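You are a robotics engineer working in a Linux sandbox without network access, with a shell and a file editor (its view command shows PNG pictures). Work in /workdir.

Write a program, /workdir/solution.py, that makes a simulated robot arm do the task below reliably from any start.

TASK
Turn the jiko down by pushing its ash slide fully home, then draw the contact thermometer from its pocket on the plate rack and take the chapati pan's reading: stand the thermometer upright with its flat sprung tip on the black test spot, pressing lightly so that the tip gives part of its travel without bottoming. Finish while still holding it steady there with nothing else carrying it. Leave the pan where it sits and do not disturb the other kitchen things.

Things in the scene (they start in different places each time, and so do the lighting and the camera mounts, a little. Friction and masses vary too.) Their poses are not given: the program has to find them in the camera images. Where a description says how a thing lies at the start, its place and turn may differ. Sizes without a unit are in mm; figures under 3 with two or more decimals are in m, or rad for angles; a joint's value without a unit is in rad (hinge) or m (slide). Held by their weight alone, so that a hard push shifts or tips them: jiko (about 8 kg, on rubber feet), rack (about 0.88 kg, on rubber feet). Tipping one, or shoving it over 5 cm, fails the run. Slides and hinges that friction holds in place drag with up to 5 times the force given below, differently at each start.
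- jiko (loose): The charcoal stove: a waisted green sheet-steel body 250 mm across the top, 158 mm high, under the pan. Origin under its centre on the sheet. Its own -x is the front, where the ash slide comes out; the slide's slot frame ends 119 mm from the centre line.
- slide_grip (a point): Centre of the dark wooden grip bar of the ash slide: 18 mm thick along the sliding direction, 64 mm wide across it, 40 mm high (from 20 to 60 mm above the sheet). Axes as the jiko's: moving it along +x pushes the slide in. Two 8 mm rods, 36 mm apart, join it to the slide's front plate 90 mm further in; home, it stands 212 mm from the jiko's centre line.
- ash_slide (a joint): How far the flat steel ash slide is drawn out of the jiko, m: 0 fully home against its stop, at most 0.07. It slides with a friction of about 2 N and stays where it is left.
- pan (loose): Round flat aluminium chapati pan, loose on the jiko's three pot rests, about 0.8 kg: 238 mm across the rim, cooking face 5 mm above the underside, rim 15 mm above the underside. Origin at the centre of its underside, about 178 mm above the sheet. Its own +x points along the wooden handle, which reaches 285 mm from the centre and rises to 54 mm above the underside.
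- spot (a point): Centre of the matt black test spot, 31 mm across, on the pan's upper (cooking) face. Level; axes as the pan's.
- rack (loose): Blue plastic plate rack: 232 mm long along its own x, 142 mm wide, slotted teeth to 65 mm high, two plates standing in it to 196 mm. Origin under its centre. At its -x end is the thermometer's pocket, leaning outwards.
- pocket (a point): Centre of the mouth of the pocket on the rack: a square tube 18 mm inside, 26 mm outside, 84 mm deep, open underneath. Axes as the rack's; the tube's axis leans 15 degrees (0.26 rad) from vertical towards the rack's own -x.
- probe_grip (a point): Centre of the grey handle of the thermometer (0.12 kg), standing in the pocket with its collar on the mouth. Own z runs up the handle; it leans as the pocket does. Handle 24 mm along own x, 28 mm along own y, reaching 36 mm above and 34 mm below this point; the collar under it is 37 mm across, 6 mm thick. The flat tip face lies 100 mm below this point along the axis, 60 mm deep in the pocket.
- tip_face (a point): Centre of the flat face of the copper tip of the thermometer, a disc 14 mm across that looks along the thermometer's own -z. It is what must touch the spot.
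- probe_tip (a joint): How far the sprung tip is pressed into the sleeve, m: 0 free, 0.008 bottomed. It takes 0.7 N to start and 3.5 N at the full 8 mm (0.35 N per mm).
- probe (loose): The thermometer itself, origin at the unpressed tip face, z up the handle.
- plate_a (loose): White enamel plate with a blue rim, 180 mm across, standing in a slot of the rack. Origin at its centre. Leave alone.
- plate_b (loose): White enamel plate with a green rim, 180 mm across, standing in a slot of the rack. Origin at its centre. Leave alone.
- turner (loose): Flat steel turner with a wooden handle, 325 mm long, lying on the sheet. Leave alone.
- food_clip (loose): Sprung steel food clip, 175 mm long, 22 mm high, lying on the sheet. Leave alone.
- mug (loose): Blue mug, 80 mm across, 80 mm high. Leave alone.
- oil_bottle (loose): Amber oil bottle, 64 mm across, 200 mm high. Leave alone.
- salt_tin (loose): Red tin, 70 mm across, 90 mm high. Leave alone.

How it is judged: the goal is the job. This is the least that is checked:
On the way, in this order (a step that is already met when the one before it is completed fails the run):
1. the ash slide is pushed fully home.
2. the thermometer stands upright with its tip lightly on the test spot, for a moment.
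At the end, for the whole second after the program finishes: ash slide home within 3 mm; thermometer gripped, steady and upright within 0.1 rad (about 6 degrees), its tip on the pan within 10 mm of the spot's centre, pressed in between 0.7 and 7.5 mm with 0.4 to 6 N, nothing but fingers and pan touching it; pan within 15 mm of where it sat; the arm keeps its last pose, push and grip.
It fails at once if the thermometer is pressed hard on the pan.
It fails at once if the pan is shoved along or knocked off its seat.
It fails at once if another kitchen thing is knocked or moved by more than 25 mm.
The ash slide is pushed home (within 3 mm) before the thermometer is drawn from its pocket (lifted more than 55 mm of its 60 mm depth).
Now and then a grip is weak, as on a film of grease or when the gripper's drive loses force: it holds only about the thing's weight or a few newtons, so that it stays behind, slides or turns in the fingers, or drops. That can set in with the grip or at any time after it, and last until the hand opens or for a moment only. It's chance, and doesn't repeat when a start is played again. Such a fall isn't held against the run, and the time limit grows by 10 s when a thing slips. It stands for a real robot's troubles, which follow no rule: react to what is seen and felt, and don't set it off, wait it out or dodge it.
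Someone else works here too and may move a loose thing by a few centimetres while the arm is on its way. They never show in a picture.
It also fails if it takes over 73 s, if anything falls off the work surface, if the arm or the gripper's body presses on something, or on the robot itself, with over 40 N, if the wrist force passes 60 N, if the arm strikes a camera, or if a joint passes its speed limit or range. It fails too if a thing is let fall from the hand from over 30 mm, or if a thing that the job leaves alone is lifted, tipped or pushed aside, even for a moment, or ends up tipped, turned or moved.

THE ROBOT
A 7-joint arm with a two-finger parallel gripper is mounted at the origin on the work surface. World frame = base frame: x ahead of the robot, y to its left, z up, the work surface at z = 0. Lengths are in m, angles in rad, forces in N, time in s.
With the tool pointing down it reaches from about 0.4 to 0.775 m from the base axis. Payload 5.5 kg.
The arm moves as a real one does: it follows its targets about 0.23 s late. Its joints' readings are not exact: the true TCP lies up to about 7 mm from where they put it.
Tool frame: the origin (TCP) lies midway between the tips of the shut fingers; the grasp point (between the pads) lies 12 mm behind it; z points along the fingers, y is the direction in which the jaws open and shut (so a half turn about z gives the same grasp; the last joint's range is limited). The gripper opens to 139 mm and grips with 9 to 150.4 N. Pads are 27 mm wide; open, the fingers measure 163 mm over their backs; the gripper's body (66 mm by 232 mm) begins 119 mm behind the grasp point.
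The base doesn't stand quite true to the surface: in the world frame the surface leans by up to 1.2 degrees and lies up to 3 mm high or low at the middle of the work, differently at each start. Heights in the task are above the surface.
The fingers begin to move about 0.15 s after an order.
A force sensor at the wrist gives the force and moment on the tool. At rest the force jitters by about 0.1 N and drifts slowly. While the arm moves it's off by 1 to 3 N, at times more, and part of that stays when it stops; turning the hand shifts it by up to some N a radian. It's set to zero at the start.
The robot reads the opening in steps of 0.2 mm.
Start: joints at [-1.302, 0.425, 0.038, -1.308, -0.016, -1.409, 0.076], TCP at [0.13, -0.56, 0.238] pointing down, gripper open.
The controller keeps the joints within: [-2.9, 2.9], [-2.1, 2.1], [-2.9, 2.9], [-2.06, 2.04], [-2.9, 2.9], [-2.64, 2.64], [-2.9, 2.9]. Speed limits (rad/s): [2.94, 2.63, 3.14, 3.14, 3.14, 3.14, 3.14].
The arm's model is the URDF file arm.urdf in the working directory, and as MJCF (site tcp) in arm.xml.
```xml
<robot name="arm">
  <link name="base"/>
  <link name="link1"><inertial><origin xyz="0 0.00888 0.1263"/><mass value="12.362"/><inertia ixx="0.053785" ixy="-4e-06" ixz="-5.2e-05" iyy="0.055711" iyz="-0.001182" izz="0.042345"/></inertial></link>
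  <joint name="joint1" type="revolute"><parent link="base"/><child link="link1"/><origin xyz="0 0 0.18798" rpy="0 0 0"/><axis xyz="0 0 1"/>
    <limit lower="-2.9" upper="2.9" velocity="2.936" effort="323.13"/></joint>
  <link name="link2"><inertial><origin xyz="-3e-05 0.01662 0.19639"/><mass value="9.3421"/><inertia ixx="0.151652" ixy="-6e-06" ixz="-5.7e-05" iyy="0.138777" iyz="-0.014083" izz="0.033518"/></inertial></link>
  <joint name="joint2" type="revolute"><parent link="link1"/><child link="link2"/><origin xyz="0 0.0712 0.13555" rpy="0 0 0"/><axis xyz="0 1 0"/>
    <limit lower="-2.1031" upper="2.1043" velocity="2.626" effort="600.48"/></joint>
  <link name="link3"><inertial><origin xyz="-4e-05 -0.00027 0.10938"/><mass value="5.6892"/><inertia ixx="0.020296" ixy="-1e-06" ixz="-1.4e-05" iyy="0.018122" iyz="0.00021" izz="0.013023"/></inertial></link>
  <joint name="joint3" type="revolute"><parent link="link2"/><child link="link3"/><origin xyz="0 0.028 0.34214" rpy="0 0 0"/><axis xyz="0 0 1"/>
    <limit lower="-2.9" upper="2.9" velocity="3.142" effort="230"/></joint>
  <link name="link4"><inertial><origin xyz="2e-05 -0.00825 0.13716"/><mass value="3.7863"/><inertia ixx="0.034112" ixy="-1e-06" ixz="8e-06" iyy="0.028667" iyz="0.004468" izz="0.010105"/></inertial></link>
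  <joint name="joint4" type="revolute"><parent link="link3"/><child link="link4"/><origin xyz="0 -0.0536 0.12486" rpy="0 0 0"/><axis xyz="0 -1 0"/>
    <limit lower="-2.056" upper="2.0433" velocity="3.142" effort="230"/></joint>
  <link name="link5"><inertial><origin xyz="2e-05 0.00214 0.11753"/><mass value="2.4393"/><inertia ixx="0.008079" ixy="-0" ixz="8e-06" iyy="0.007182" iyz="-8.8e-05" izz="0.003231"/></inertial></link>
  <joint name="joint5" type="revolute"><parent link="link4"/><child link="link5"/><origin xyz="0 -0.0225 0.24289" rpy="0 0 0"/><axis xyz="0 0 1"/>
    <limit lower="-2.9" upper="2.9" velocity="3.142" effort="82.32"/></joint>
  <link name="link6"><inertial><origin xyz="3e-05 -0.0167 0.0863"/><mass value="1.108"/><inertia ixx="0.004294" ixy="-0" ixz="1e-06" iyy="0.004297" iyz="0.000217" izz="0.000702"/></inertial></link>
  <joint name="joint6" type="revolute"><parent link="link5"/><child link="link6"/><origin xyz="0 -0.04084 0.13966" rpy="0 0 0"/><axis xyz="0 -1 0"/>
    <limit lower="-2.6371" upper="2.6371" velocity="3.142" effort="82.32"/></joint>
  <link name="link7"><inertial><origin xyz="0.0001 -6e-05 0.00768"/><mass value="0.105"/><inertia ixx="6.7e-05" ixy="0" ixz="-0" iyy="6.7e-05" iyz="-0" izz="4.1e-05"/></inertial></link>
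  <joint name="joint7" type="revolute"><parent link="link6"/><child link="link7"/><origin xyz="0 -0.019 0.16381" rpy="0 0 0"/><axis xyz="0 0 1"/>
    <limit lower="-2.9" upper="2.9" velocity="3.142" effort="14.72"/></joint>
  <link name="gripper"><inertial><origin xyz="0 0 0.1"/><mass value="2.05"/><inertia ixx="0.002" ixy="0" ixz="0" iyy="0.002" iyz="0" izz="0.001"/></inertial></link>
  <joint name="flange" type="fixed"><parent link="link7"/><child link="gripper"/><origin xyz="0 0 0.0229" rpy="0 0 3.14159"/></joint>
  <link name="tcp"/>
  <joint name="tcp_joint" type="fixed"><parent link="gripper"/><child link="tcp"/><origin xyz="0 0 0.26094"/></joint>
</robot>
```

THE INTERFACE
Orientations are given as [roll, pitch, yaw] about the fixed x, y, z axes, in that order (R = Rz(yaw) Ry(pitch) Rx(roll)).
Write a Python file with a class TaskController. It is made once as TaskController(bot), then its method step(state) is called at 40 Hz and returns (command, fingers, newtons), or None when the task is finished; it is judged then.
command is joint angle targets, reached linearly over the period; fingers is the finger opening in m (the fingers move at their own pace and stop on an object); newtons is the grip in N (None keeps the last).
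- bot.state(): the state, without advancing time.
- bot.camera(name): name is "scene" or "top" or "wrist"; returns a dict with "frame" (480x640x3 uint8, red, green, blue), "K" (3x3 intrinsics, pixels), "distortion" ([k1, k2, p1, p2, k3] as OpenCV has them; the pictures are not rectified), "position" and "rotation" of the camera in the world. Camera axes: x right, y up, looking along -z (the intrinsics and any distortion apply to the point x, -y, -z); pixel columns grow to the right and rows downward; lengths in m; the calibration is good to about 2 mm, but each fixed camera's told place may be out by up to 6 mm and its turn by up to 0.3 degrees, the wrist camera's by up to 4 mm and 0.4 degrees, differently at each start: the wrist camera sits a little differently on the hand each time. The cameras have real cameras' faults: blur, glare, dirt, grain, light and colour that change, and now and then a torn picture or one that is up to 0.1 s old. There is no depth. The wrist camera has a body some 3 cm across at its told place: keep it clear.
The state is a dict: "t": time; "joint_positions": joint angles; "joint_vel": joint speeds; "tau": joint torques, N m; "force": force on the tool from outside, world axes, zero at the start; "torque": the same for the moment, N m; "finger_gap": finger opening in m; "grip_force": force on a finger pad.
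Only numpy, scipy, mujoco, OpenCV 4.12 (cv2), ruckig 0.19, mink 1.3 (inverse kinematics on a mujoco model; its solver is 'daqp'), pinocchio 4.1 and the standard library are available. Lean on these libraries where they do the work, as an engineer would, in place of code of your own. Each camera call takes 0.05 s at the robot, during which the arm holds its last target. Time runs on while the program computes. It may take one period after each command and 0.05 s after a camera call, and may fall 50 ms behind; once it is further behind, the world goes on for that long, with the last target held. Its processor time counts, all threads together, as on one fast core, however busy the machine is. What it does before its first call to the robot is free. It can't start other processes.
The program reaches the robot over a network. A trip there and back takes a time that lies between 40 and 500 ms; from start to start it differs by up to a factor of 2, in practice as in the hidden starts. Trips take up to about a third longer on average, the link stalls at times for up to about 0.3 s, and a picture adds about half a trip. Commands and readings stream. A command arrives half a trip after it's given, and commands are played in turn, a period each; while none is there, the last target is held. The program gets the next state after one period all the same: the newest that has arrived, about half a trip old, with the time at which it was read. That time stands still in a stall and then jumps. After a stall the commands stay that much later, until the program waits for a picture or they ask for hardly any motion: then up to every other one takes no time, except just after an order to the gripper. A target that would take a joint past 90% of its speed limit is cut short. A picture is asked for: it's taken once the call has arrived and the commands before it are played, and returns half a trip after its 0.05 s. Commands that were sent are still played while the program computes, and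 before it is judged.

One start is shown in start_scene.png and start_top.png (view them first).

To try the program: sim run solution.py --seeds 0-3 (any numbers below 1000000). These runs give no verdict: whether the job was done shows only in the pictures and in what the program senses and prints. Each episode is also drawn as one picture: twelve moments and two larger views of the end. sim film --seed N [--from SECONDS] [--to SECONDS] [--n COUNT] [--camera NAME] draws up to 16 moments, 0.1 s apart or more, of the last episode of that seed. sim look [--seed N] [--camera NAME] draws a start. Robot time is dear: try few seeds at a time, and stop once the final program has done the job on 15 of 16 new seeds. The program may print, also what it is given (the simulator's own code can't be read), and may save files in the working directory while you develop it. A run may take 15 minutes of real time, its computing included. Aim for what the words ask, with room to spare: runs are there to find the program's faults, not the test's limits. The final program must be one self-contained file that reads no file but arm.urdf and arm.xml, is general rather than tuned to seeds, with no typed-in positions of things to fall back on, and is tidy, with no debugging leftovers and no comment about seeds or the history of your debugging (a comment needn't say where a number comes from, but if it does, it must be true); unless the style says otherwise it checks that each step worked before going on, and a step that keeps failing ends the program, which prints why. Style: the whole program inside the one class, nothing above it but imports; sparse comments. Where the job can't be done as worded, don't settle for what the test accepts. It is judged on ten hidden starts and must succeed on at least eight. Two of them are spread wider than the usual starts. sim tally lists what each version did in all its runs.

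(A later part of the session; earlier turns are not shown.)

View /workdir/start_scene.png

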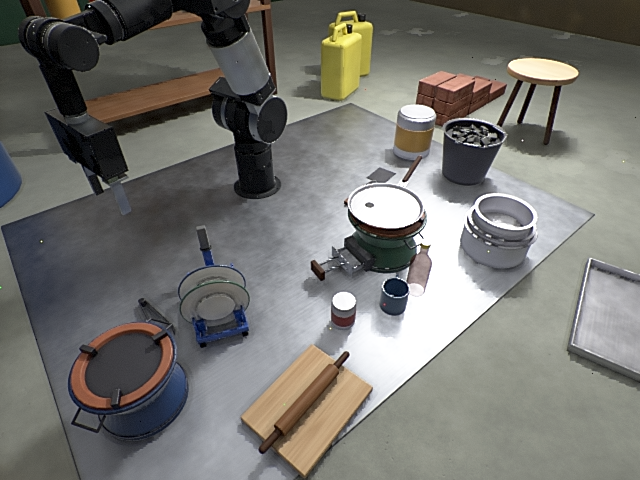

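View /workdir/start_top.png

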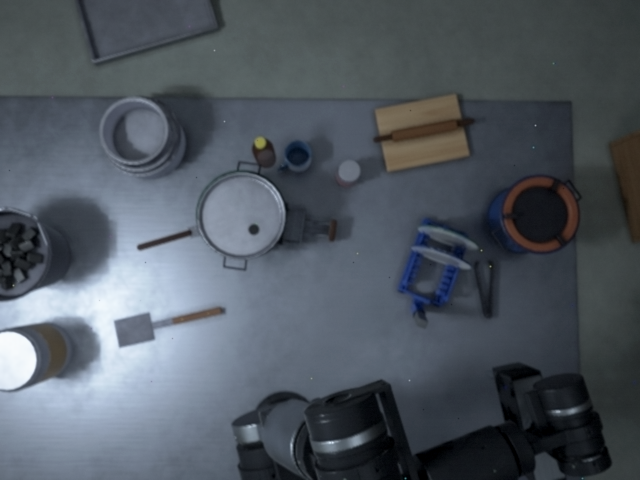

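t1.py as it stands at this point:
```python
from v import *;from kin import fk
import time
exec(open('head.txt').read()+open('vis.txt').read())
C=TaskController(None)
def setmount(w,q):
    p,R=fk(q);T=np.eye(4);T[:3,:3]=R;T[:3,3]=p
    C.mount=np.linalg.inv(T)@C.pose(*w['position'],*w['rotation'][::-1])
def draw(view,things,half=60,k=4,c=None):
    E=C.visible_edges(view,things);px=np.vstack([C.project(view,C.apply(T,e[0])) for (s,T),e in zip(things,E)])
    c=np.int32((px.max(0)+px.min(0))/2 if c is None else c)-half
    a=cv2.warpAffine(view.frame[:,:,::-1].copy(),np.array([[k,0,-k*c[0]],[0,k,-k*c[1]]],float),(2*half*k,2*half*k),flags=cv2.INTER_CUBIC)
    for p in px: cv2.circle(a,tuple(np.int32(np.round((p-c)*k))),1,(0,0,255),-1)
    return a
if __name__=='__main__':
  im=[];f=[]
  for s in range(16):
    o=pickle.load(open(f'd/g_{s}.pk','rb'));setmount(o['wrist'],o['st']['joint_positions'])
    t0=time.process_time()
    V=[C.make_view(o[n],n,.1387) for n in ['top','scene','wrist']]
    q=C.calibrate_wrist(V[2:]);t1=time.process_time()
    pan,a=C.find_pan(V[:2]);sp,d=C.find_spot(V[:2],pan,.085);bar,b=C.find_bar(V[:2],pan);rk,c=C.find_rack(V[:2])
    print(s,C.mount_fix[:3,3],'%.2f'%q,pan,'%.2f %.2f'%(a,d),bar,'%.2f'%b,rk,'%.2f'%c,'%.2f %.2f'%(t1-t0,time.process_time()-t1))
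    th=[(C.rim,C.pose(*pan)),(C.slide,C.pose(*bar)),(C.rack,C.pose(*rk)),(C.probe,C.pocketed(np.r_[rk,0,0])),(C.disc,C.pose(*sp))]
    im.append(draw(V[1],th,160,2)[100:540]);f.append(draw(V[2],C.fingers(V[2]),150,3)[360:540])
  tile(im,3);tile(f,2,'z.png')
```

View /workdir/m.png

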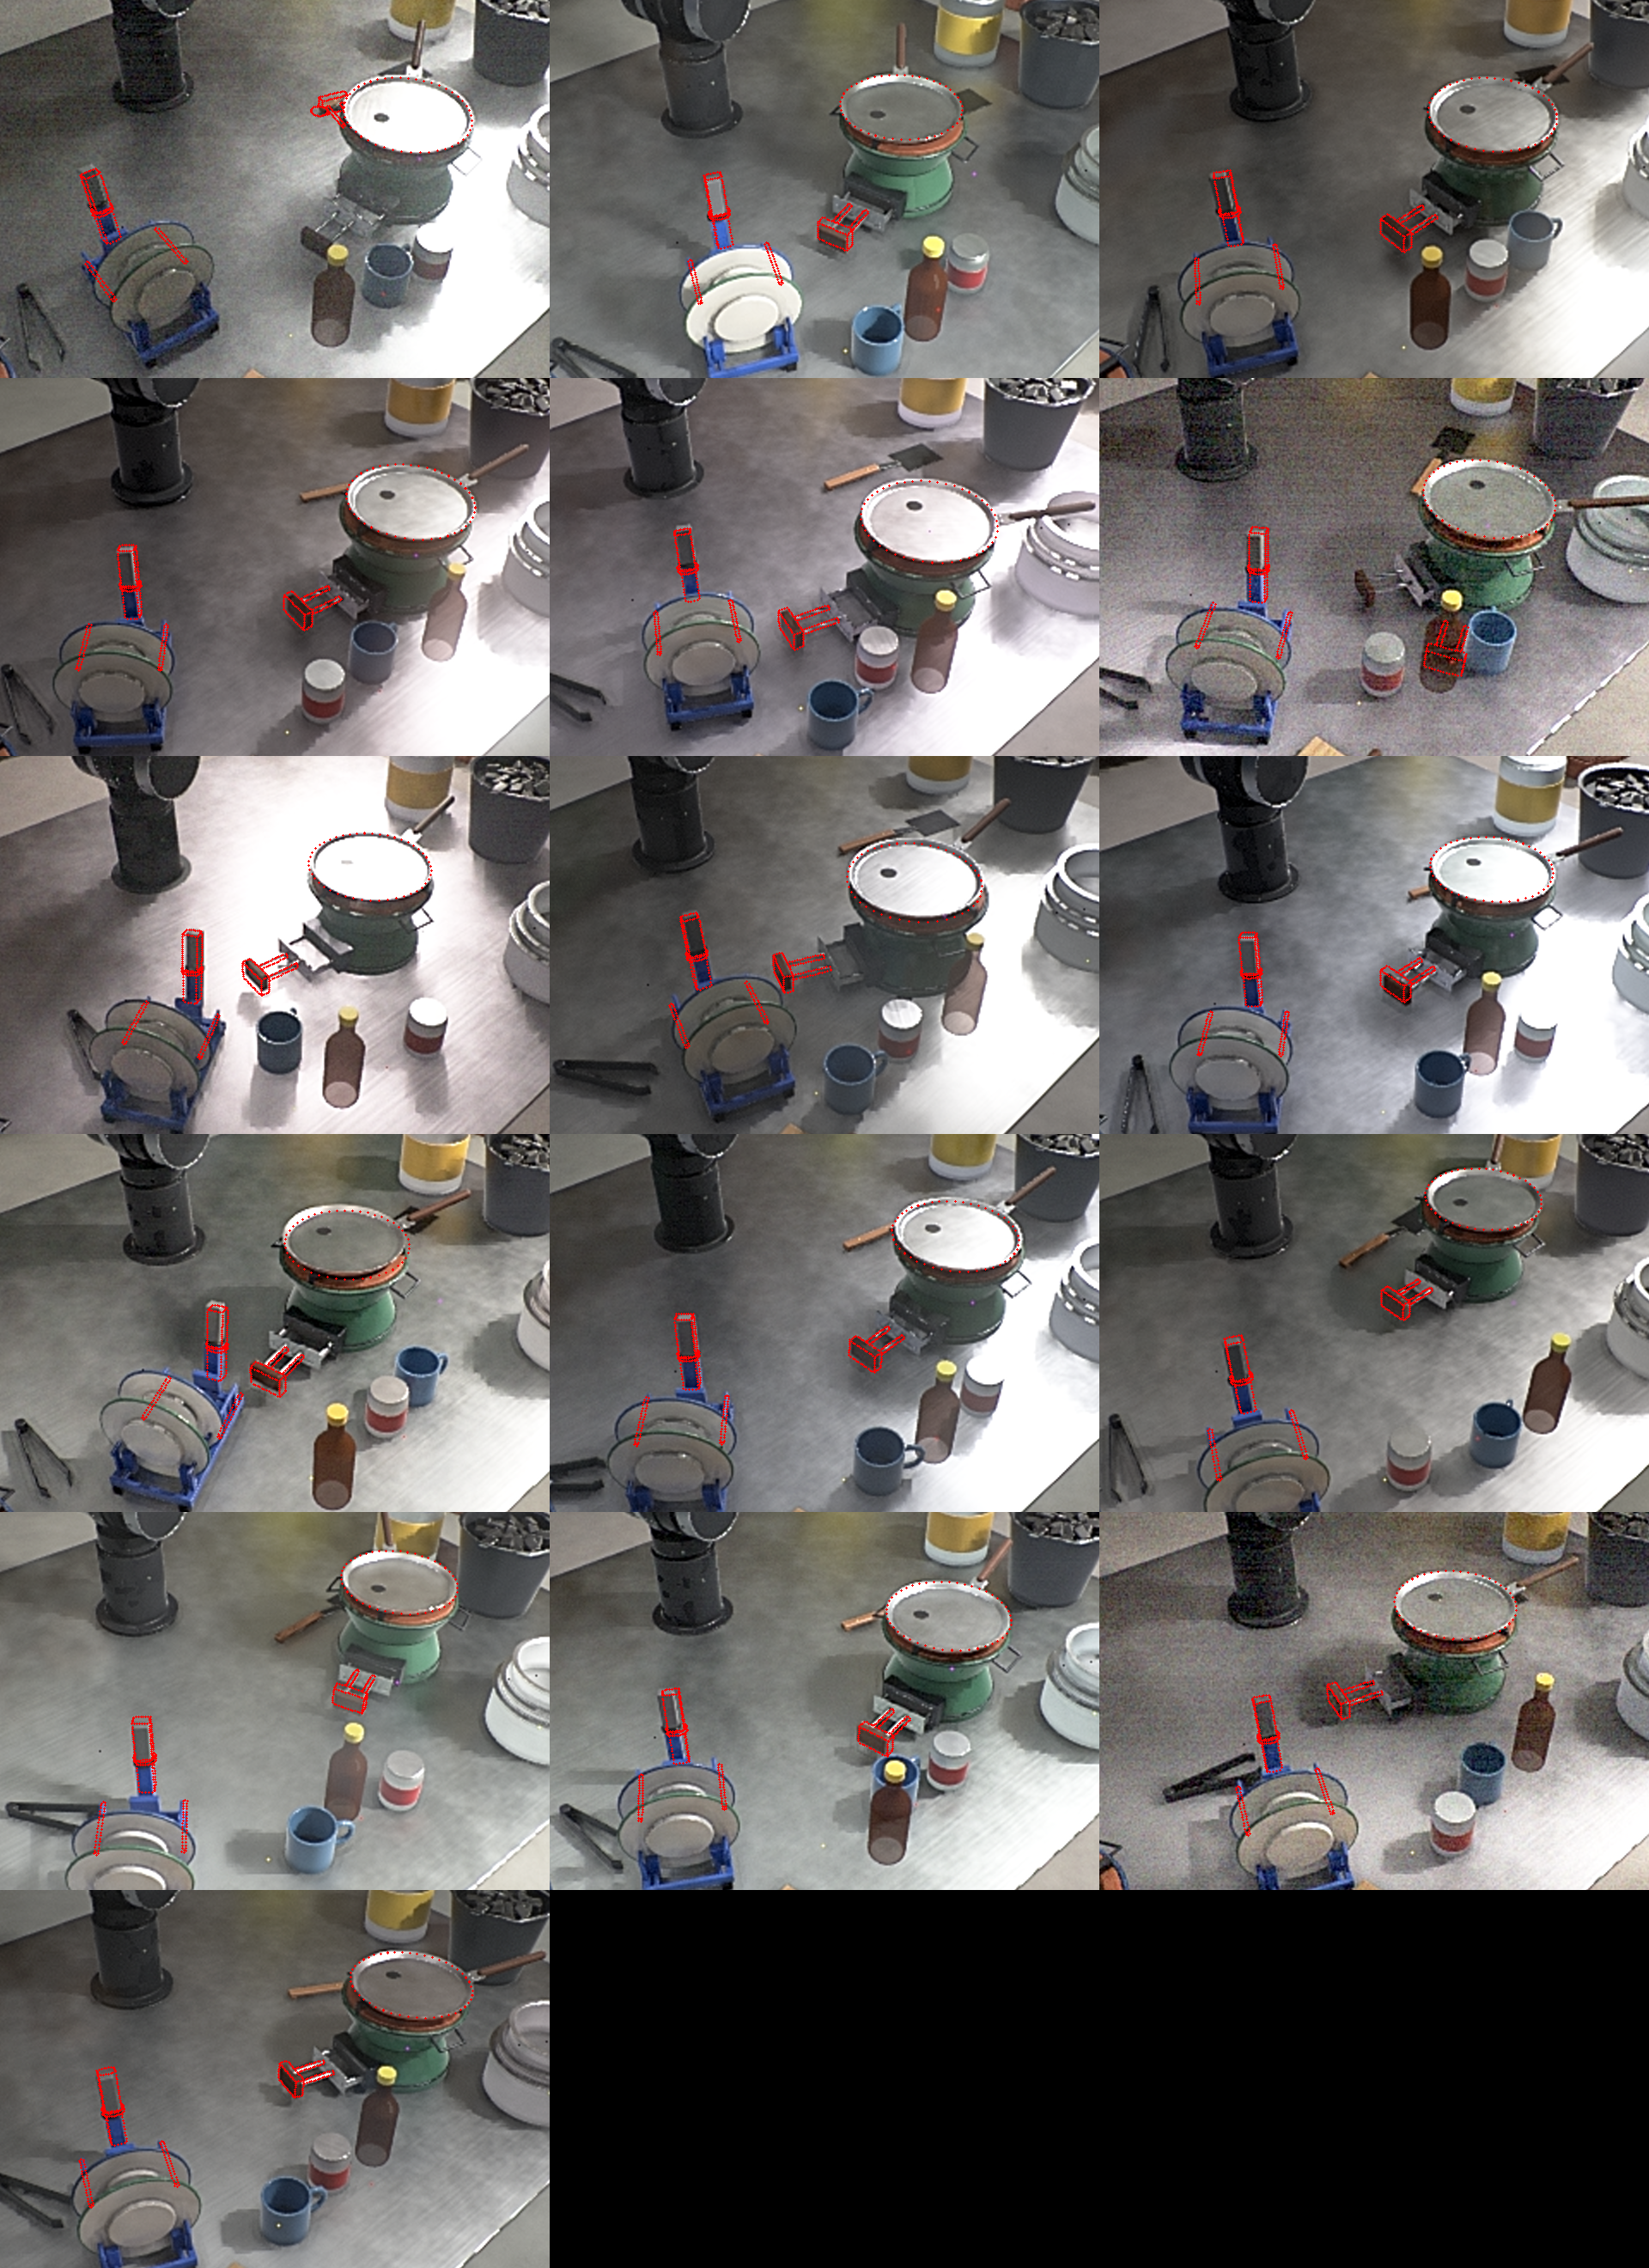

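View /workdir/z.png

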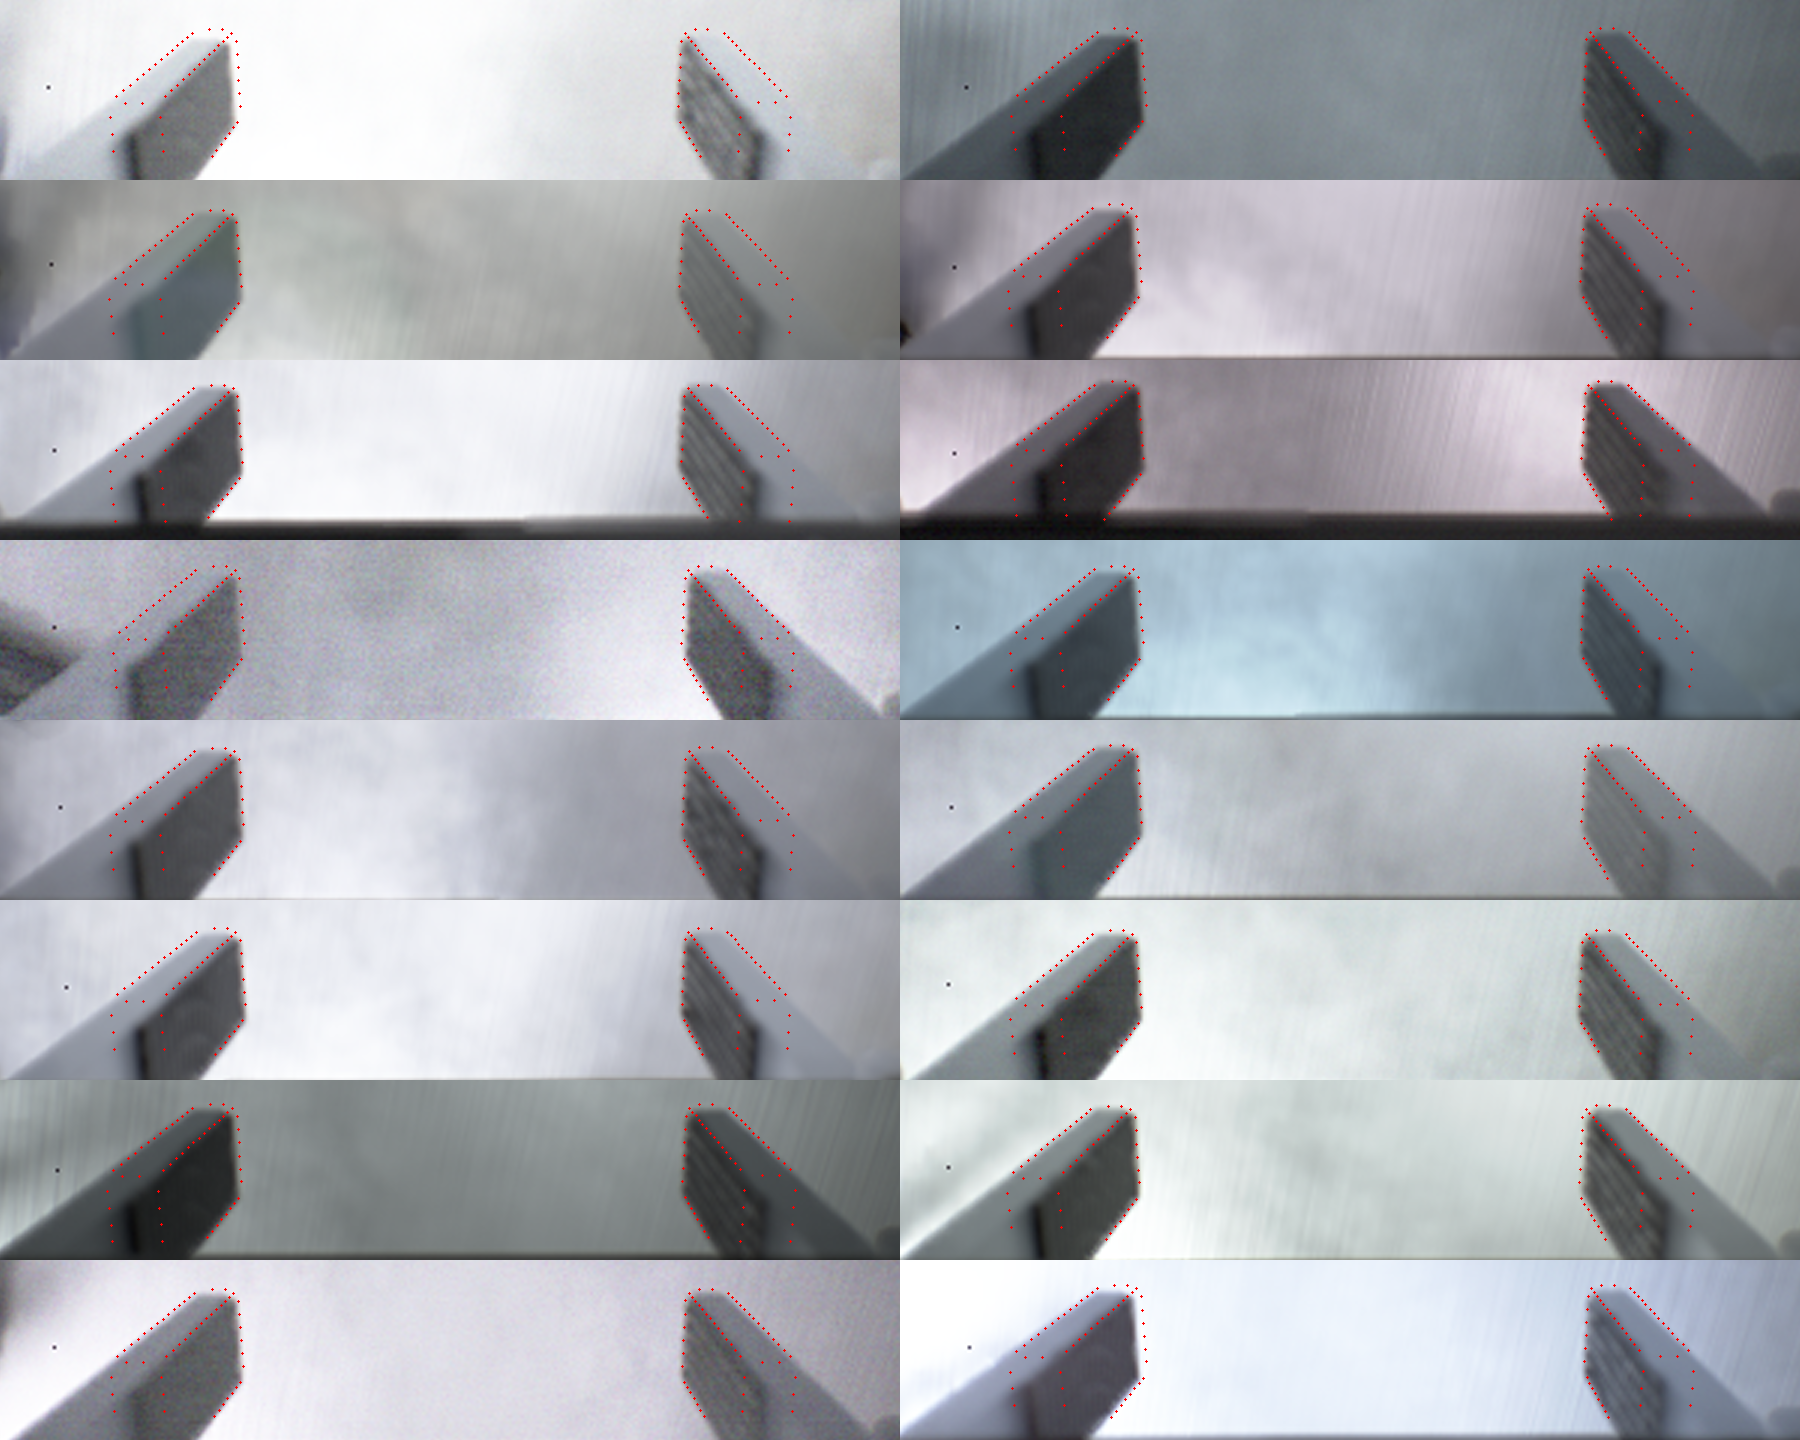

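```bash
cd /workdir; python3 - <<'E'
s=open('vis.txt').read()
s=s.replace("((0.0135, 0.006, 0.03), at(z=-0.03))","((0.0128, 0.0056, 0.035), at(z=-0.0355))")
s=s.replace("""self.slide = self.shape([((0.009, 0.032, 0.02), at(z=0.04))]""","""self.slide = self.shape([((0.009, 0.032, 0.02), at(z=0.04)),
                                 ((0.002, 0.06, 0.024), at(0.09, 0, 0.04))]""")
open('vis.txt','w').write(s)
E
cat > t2.py <<'E'
from t1 import *
im=[];b=[]
for s in [0,7]:
    o=pickle.load(open(f'd/g_{s}.pk','rb'));setmount(o['wrist'],o['st']['joint_positions'])
    V=[C.make_view(o[n],n,.1387) for n in ['top','scene','wrist']]
    L,P=pickle.load(open(f'd/e_{s}.pk','rb'))
    W=[C.make_view(p[2],p[1],p[3]['finger_gap']) for p in P if p[1]=='wrist'];S=[C.make_view(p[2],p[1],0) for p in P if p[1]=='scene']
    for w in [V[2:],W[:1],W[1:2],W[2:3],W[3:4],W[:3]]: print(C.calibrate_wrist(w),C.mount_fix[:3,3])
    pan,a=C.find_pan(V[:2]);rk,c=C.find_rack(V[:2]);print('spot',C.find_spot(V[:2],pan,.085),[C.find_spot([w],pan,.085) for w in V[:2]+W[-2:]])
    for w in [W[:1],W[1:2],W[2:3],W[:3]]:
        t=time.process_time();x,q=C.track_rack(w,rk);print('rack',x,q,time.process_time()-t)
        if len(w)==1: im.append(draw(w[0],[(C.probe,C.pocketed(x)),(C.rack,C.pose(*x[:4]))],80,4))
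    bar={0:np.array([.657,-.067,0,1.74]),7:np.array([.527,-.113,0,1.15])}[s]
    for w in [W[3:4],W[4:5],W[5:6],W[6:7],W[7:8]]:
        t=time.process_time();x,q=C.track_bar(w,bar);print('bar',x,q,time.process_time()-t,np.linalg.norm((x-np.r_[pan,0])[:2]));b.append(draw(w[0],[(C.slide,C.pose(*x))],106,3))
    b.append(draw(S[1],[(C.slide,C.pose(*C.track_bar(W[4:5],bar)[0]))],53,6))
tile(im,3);tile([b[i] for i in [0,2,5,6,8,11]],3,'z.png')
E
python3 t2.py
```

View /workdir/m.png

View /workdir/z.png

```text
0.6622046828269958 [-0.0009  0.0027  0.0003]
0.62591552734375 [-0.0009  0.0028  0.0001]
0.6452022194862366 [-0.0009  0.0028  0.    ]
0.564462423324585 [-0.0019  0.0032 -0.0006]
0.25919994711875916 [0.0001 0.0009 0.0001]
0.6109607219696045 [-0.001   0.0031 -0.0005]
spot (array([0.4938, 0.0735, 0.1875]), np.float64(0.0)) [(array([0.6014, 0.1391, 0.1874]), np.float64(0.6835989356040955)), (array([0.5811, 0.1484, 0.1874]), np.float64(0.8017513751983643)), (array([0.589 , 0.143 , 0.1872]), np.float64(0.4721207022666931)), (array([0.5919, 0.1434, 0.1873]), np.float64(0.5266209244728088))]
rack [ 0.373  -0.3377 -0.0171 -0.0557 -0.0002  0.0161] 0.7129393219947815 0.0701362510000001
rack [ 0.3745 -0.3387 -0.0075 -0.0836  0.0049  0.0168] 0.6238649487495422 0.06260703899999998
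rack [ 0.3749 -0.343  -0.0096 -0.0423  0.0056 -0.002 ] 0.5272553563117981 0.07213880500000025
rack [ 0.3766 -0.3405 -0.0036 -0.07    0.0048  0.0033] 0.4661930501461029 0.0985190170000001
bar [ 0.6516 -0.0652 -0.0004  1.729 ] 0.6003649234771729 0.05226410100000001 0.2557635299655851
bar [ 0.6517 -0.066  -0.0004  1.7355] 0.5754371285438538 0.05187191999999996 0.2565431860183174
bar [ 0.652  -0.0663 -0.0004  1.7338] 0.0 0.053129552999999774 0.2569437838427378
bar [ 0.6449 -0.0194 -0.002   1.7423] 0.2911875247955322 0.05529922700000034 0.20953825596560846
bar [ 0.6433 -0.0161 -0.0021  1.7433] 0.5915393829345703 0.056264056000000284 0.20597501657194434
0.6169835329055786 [0.0008 0.0007 0.0001]
0.681648850440979 [ 0.0005  0.0006 -0.    ]
0.695095419883728 [ 0.0005  0.0005 -0.0001]
0.7560446262359619 [-0.      0.0018 -0.0018]
0.3999605178833008 [ 0.003   0.001  -0.0002]
0.6573792695999146 [ 0.0002  0.0015 -0.0021]
spot (array([0.575 , 0.1044, 0.1826]), np.float64(0.5643042325973511)) [(array([0.5821, 0.0939, 0.182 ]), np.float64(0.9899259209632874)), (array([0.5734, 0.1064, 0.182 ]), np.float64(0.9961081743240356)), (array([0.5769, 0.1022, 0.1816]), np.float64(0.9878302812576294)), (array([0.5782, 0.0987, 0.1817]), np.float64(0.9909799098968506))]
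rack [ 0.434  -0.2247 -0.0107 -0.3531 -0.0001  0.0144] 0.6696680784225464 0.06252708500000015
rack [ 0.4347 -0.2256 -0.0087 -0.3516  0.0005  0.0158] 0.5893042087554932 0.06485054999999962
rack [ 0.4347 -0.2267  0.0019 -0.3394  0.0059 -0.0001] 0.5338595509529114 0.059869790000000034
rack [ 0.4359 -0.2259  0.0068 -0.3355  0.0139  0.0173] 0.5717427730560303 0.08756439199999999
bar [ 0.5265 -0.1122 -0.0028  1.1457] 0.4984743297100067 0.05089582600000009 0.24655710967971212
bar [ 0.5258 -0.1126 -0.0024  1.1612] 0.57710862159729 0.06076389000000004 0.24721923157773004
bar [ 0.526  -0.1125 -0.0017  1.1589] 0.5164994597434998 0.05076870099999997 0.24702744600639204
bar [ 0.5435 -0.0736 -0.0005  1.153 ] 0.36365213990211487 0.05096095999999983 0.20440083138782594
bar [ 0.5464 -0.0648 -0.0002  1.1741] 0.49879029393196106 0.04786530199999994 0.19513735271892432
```

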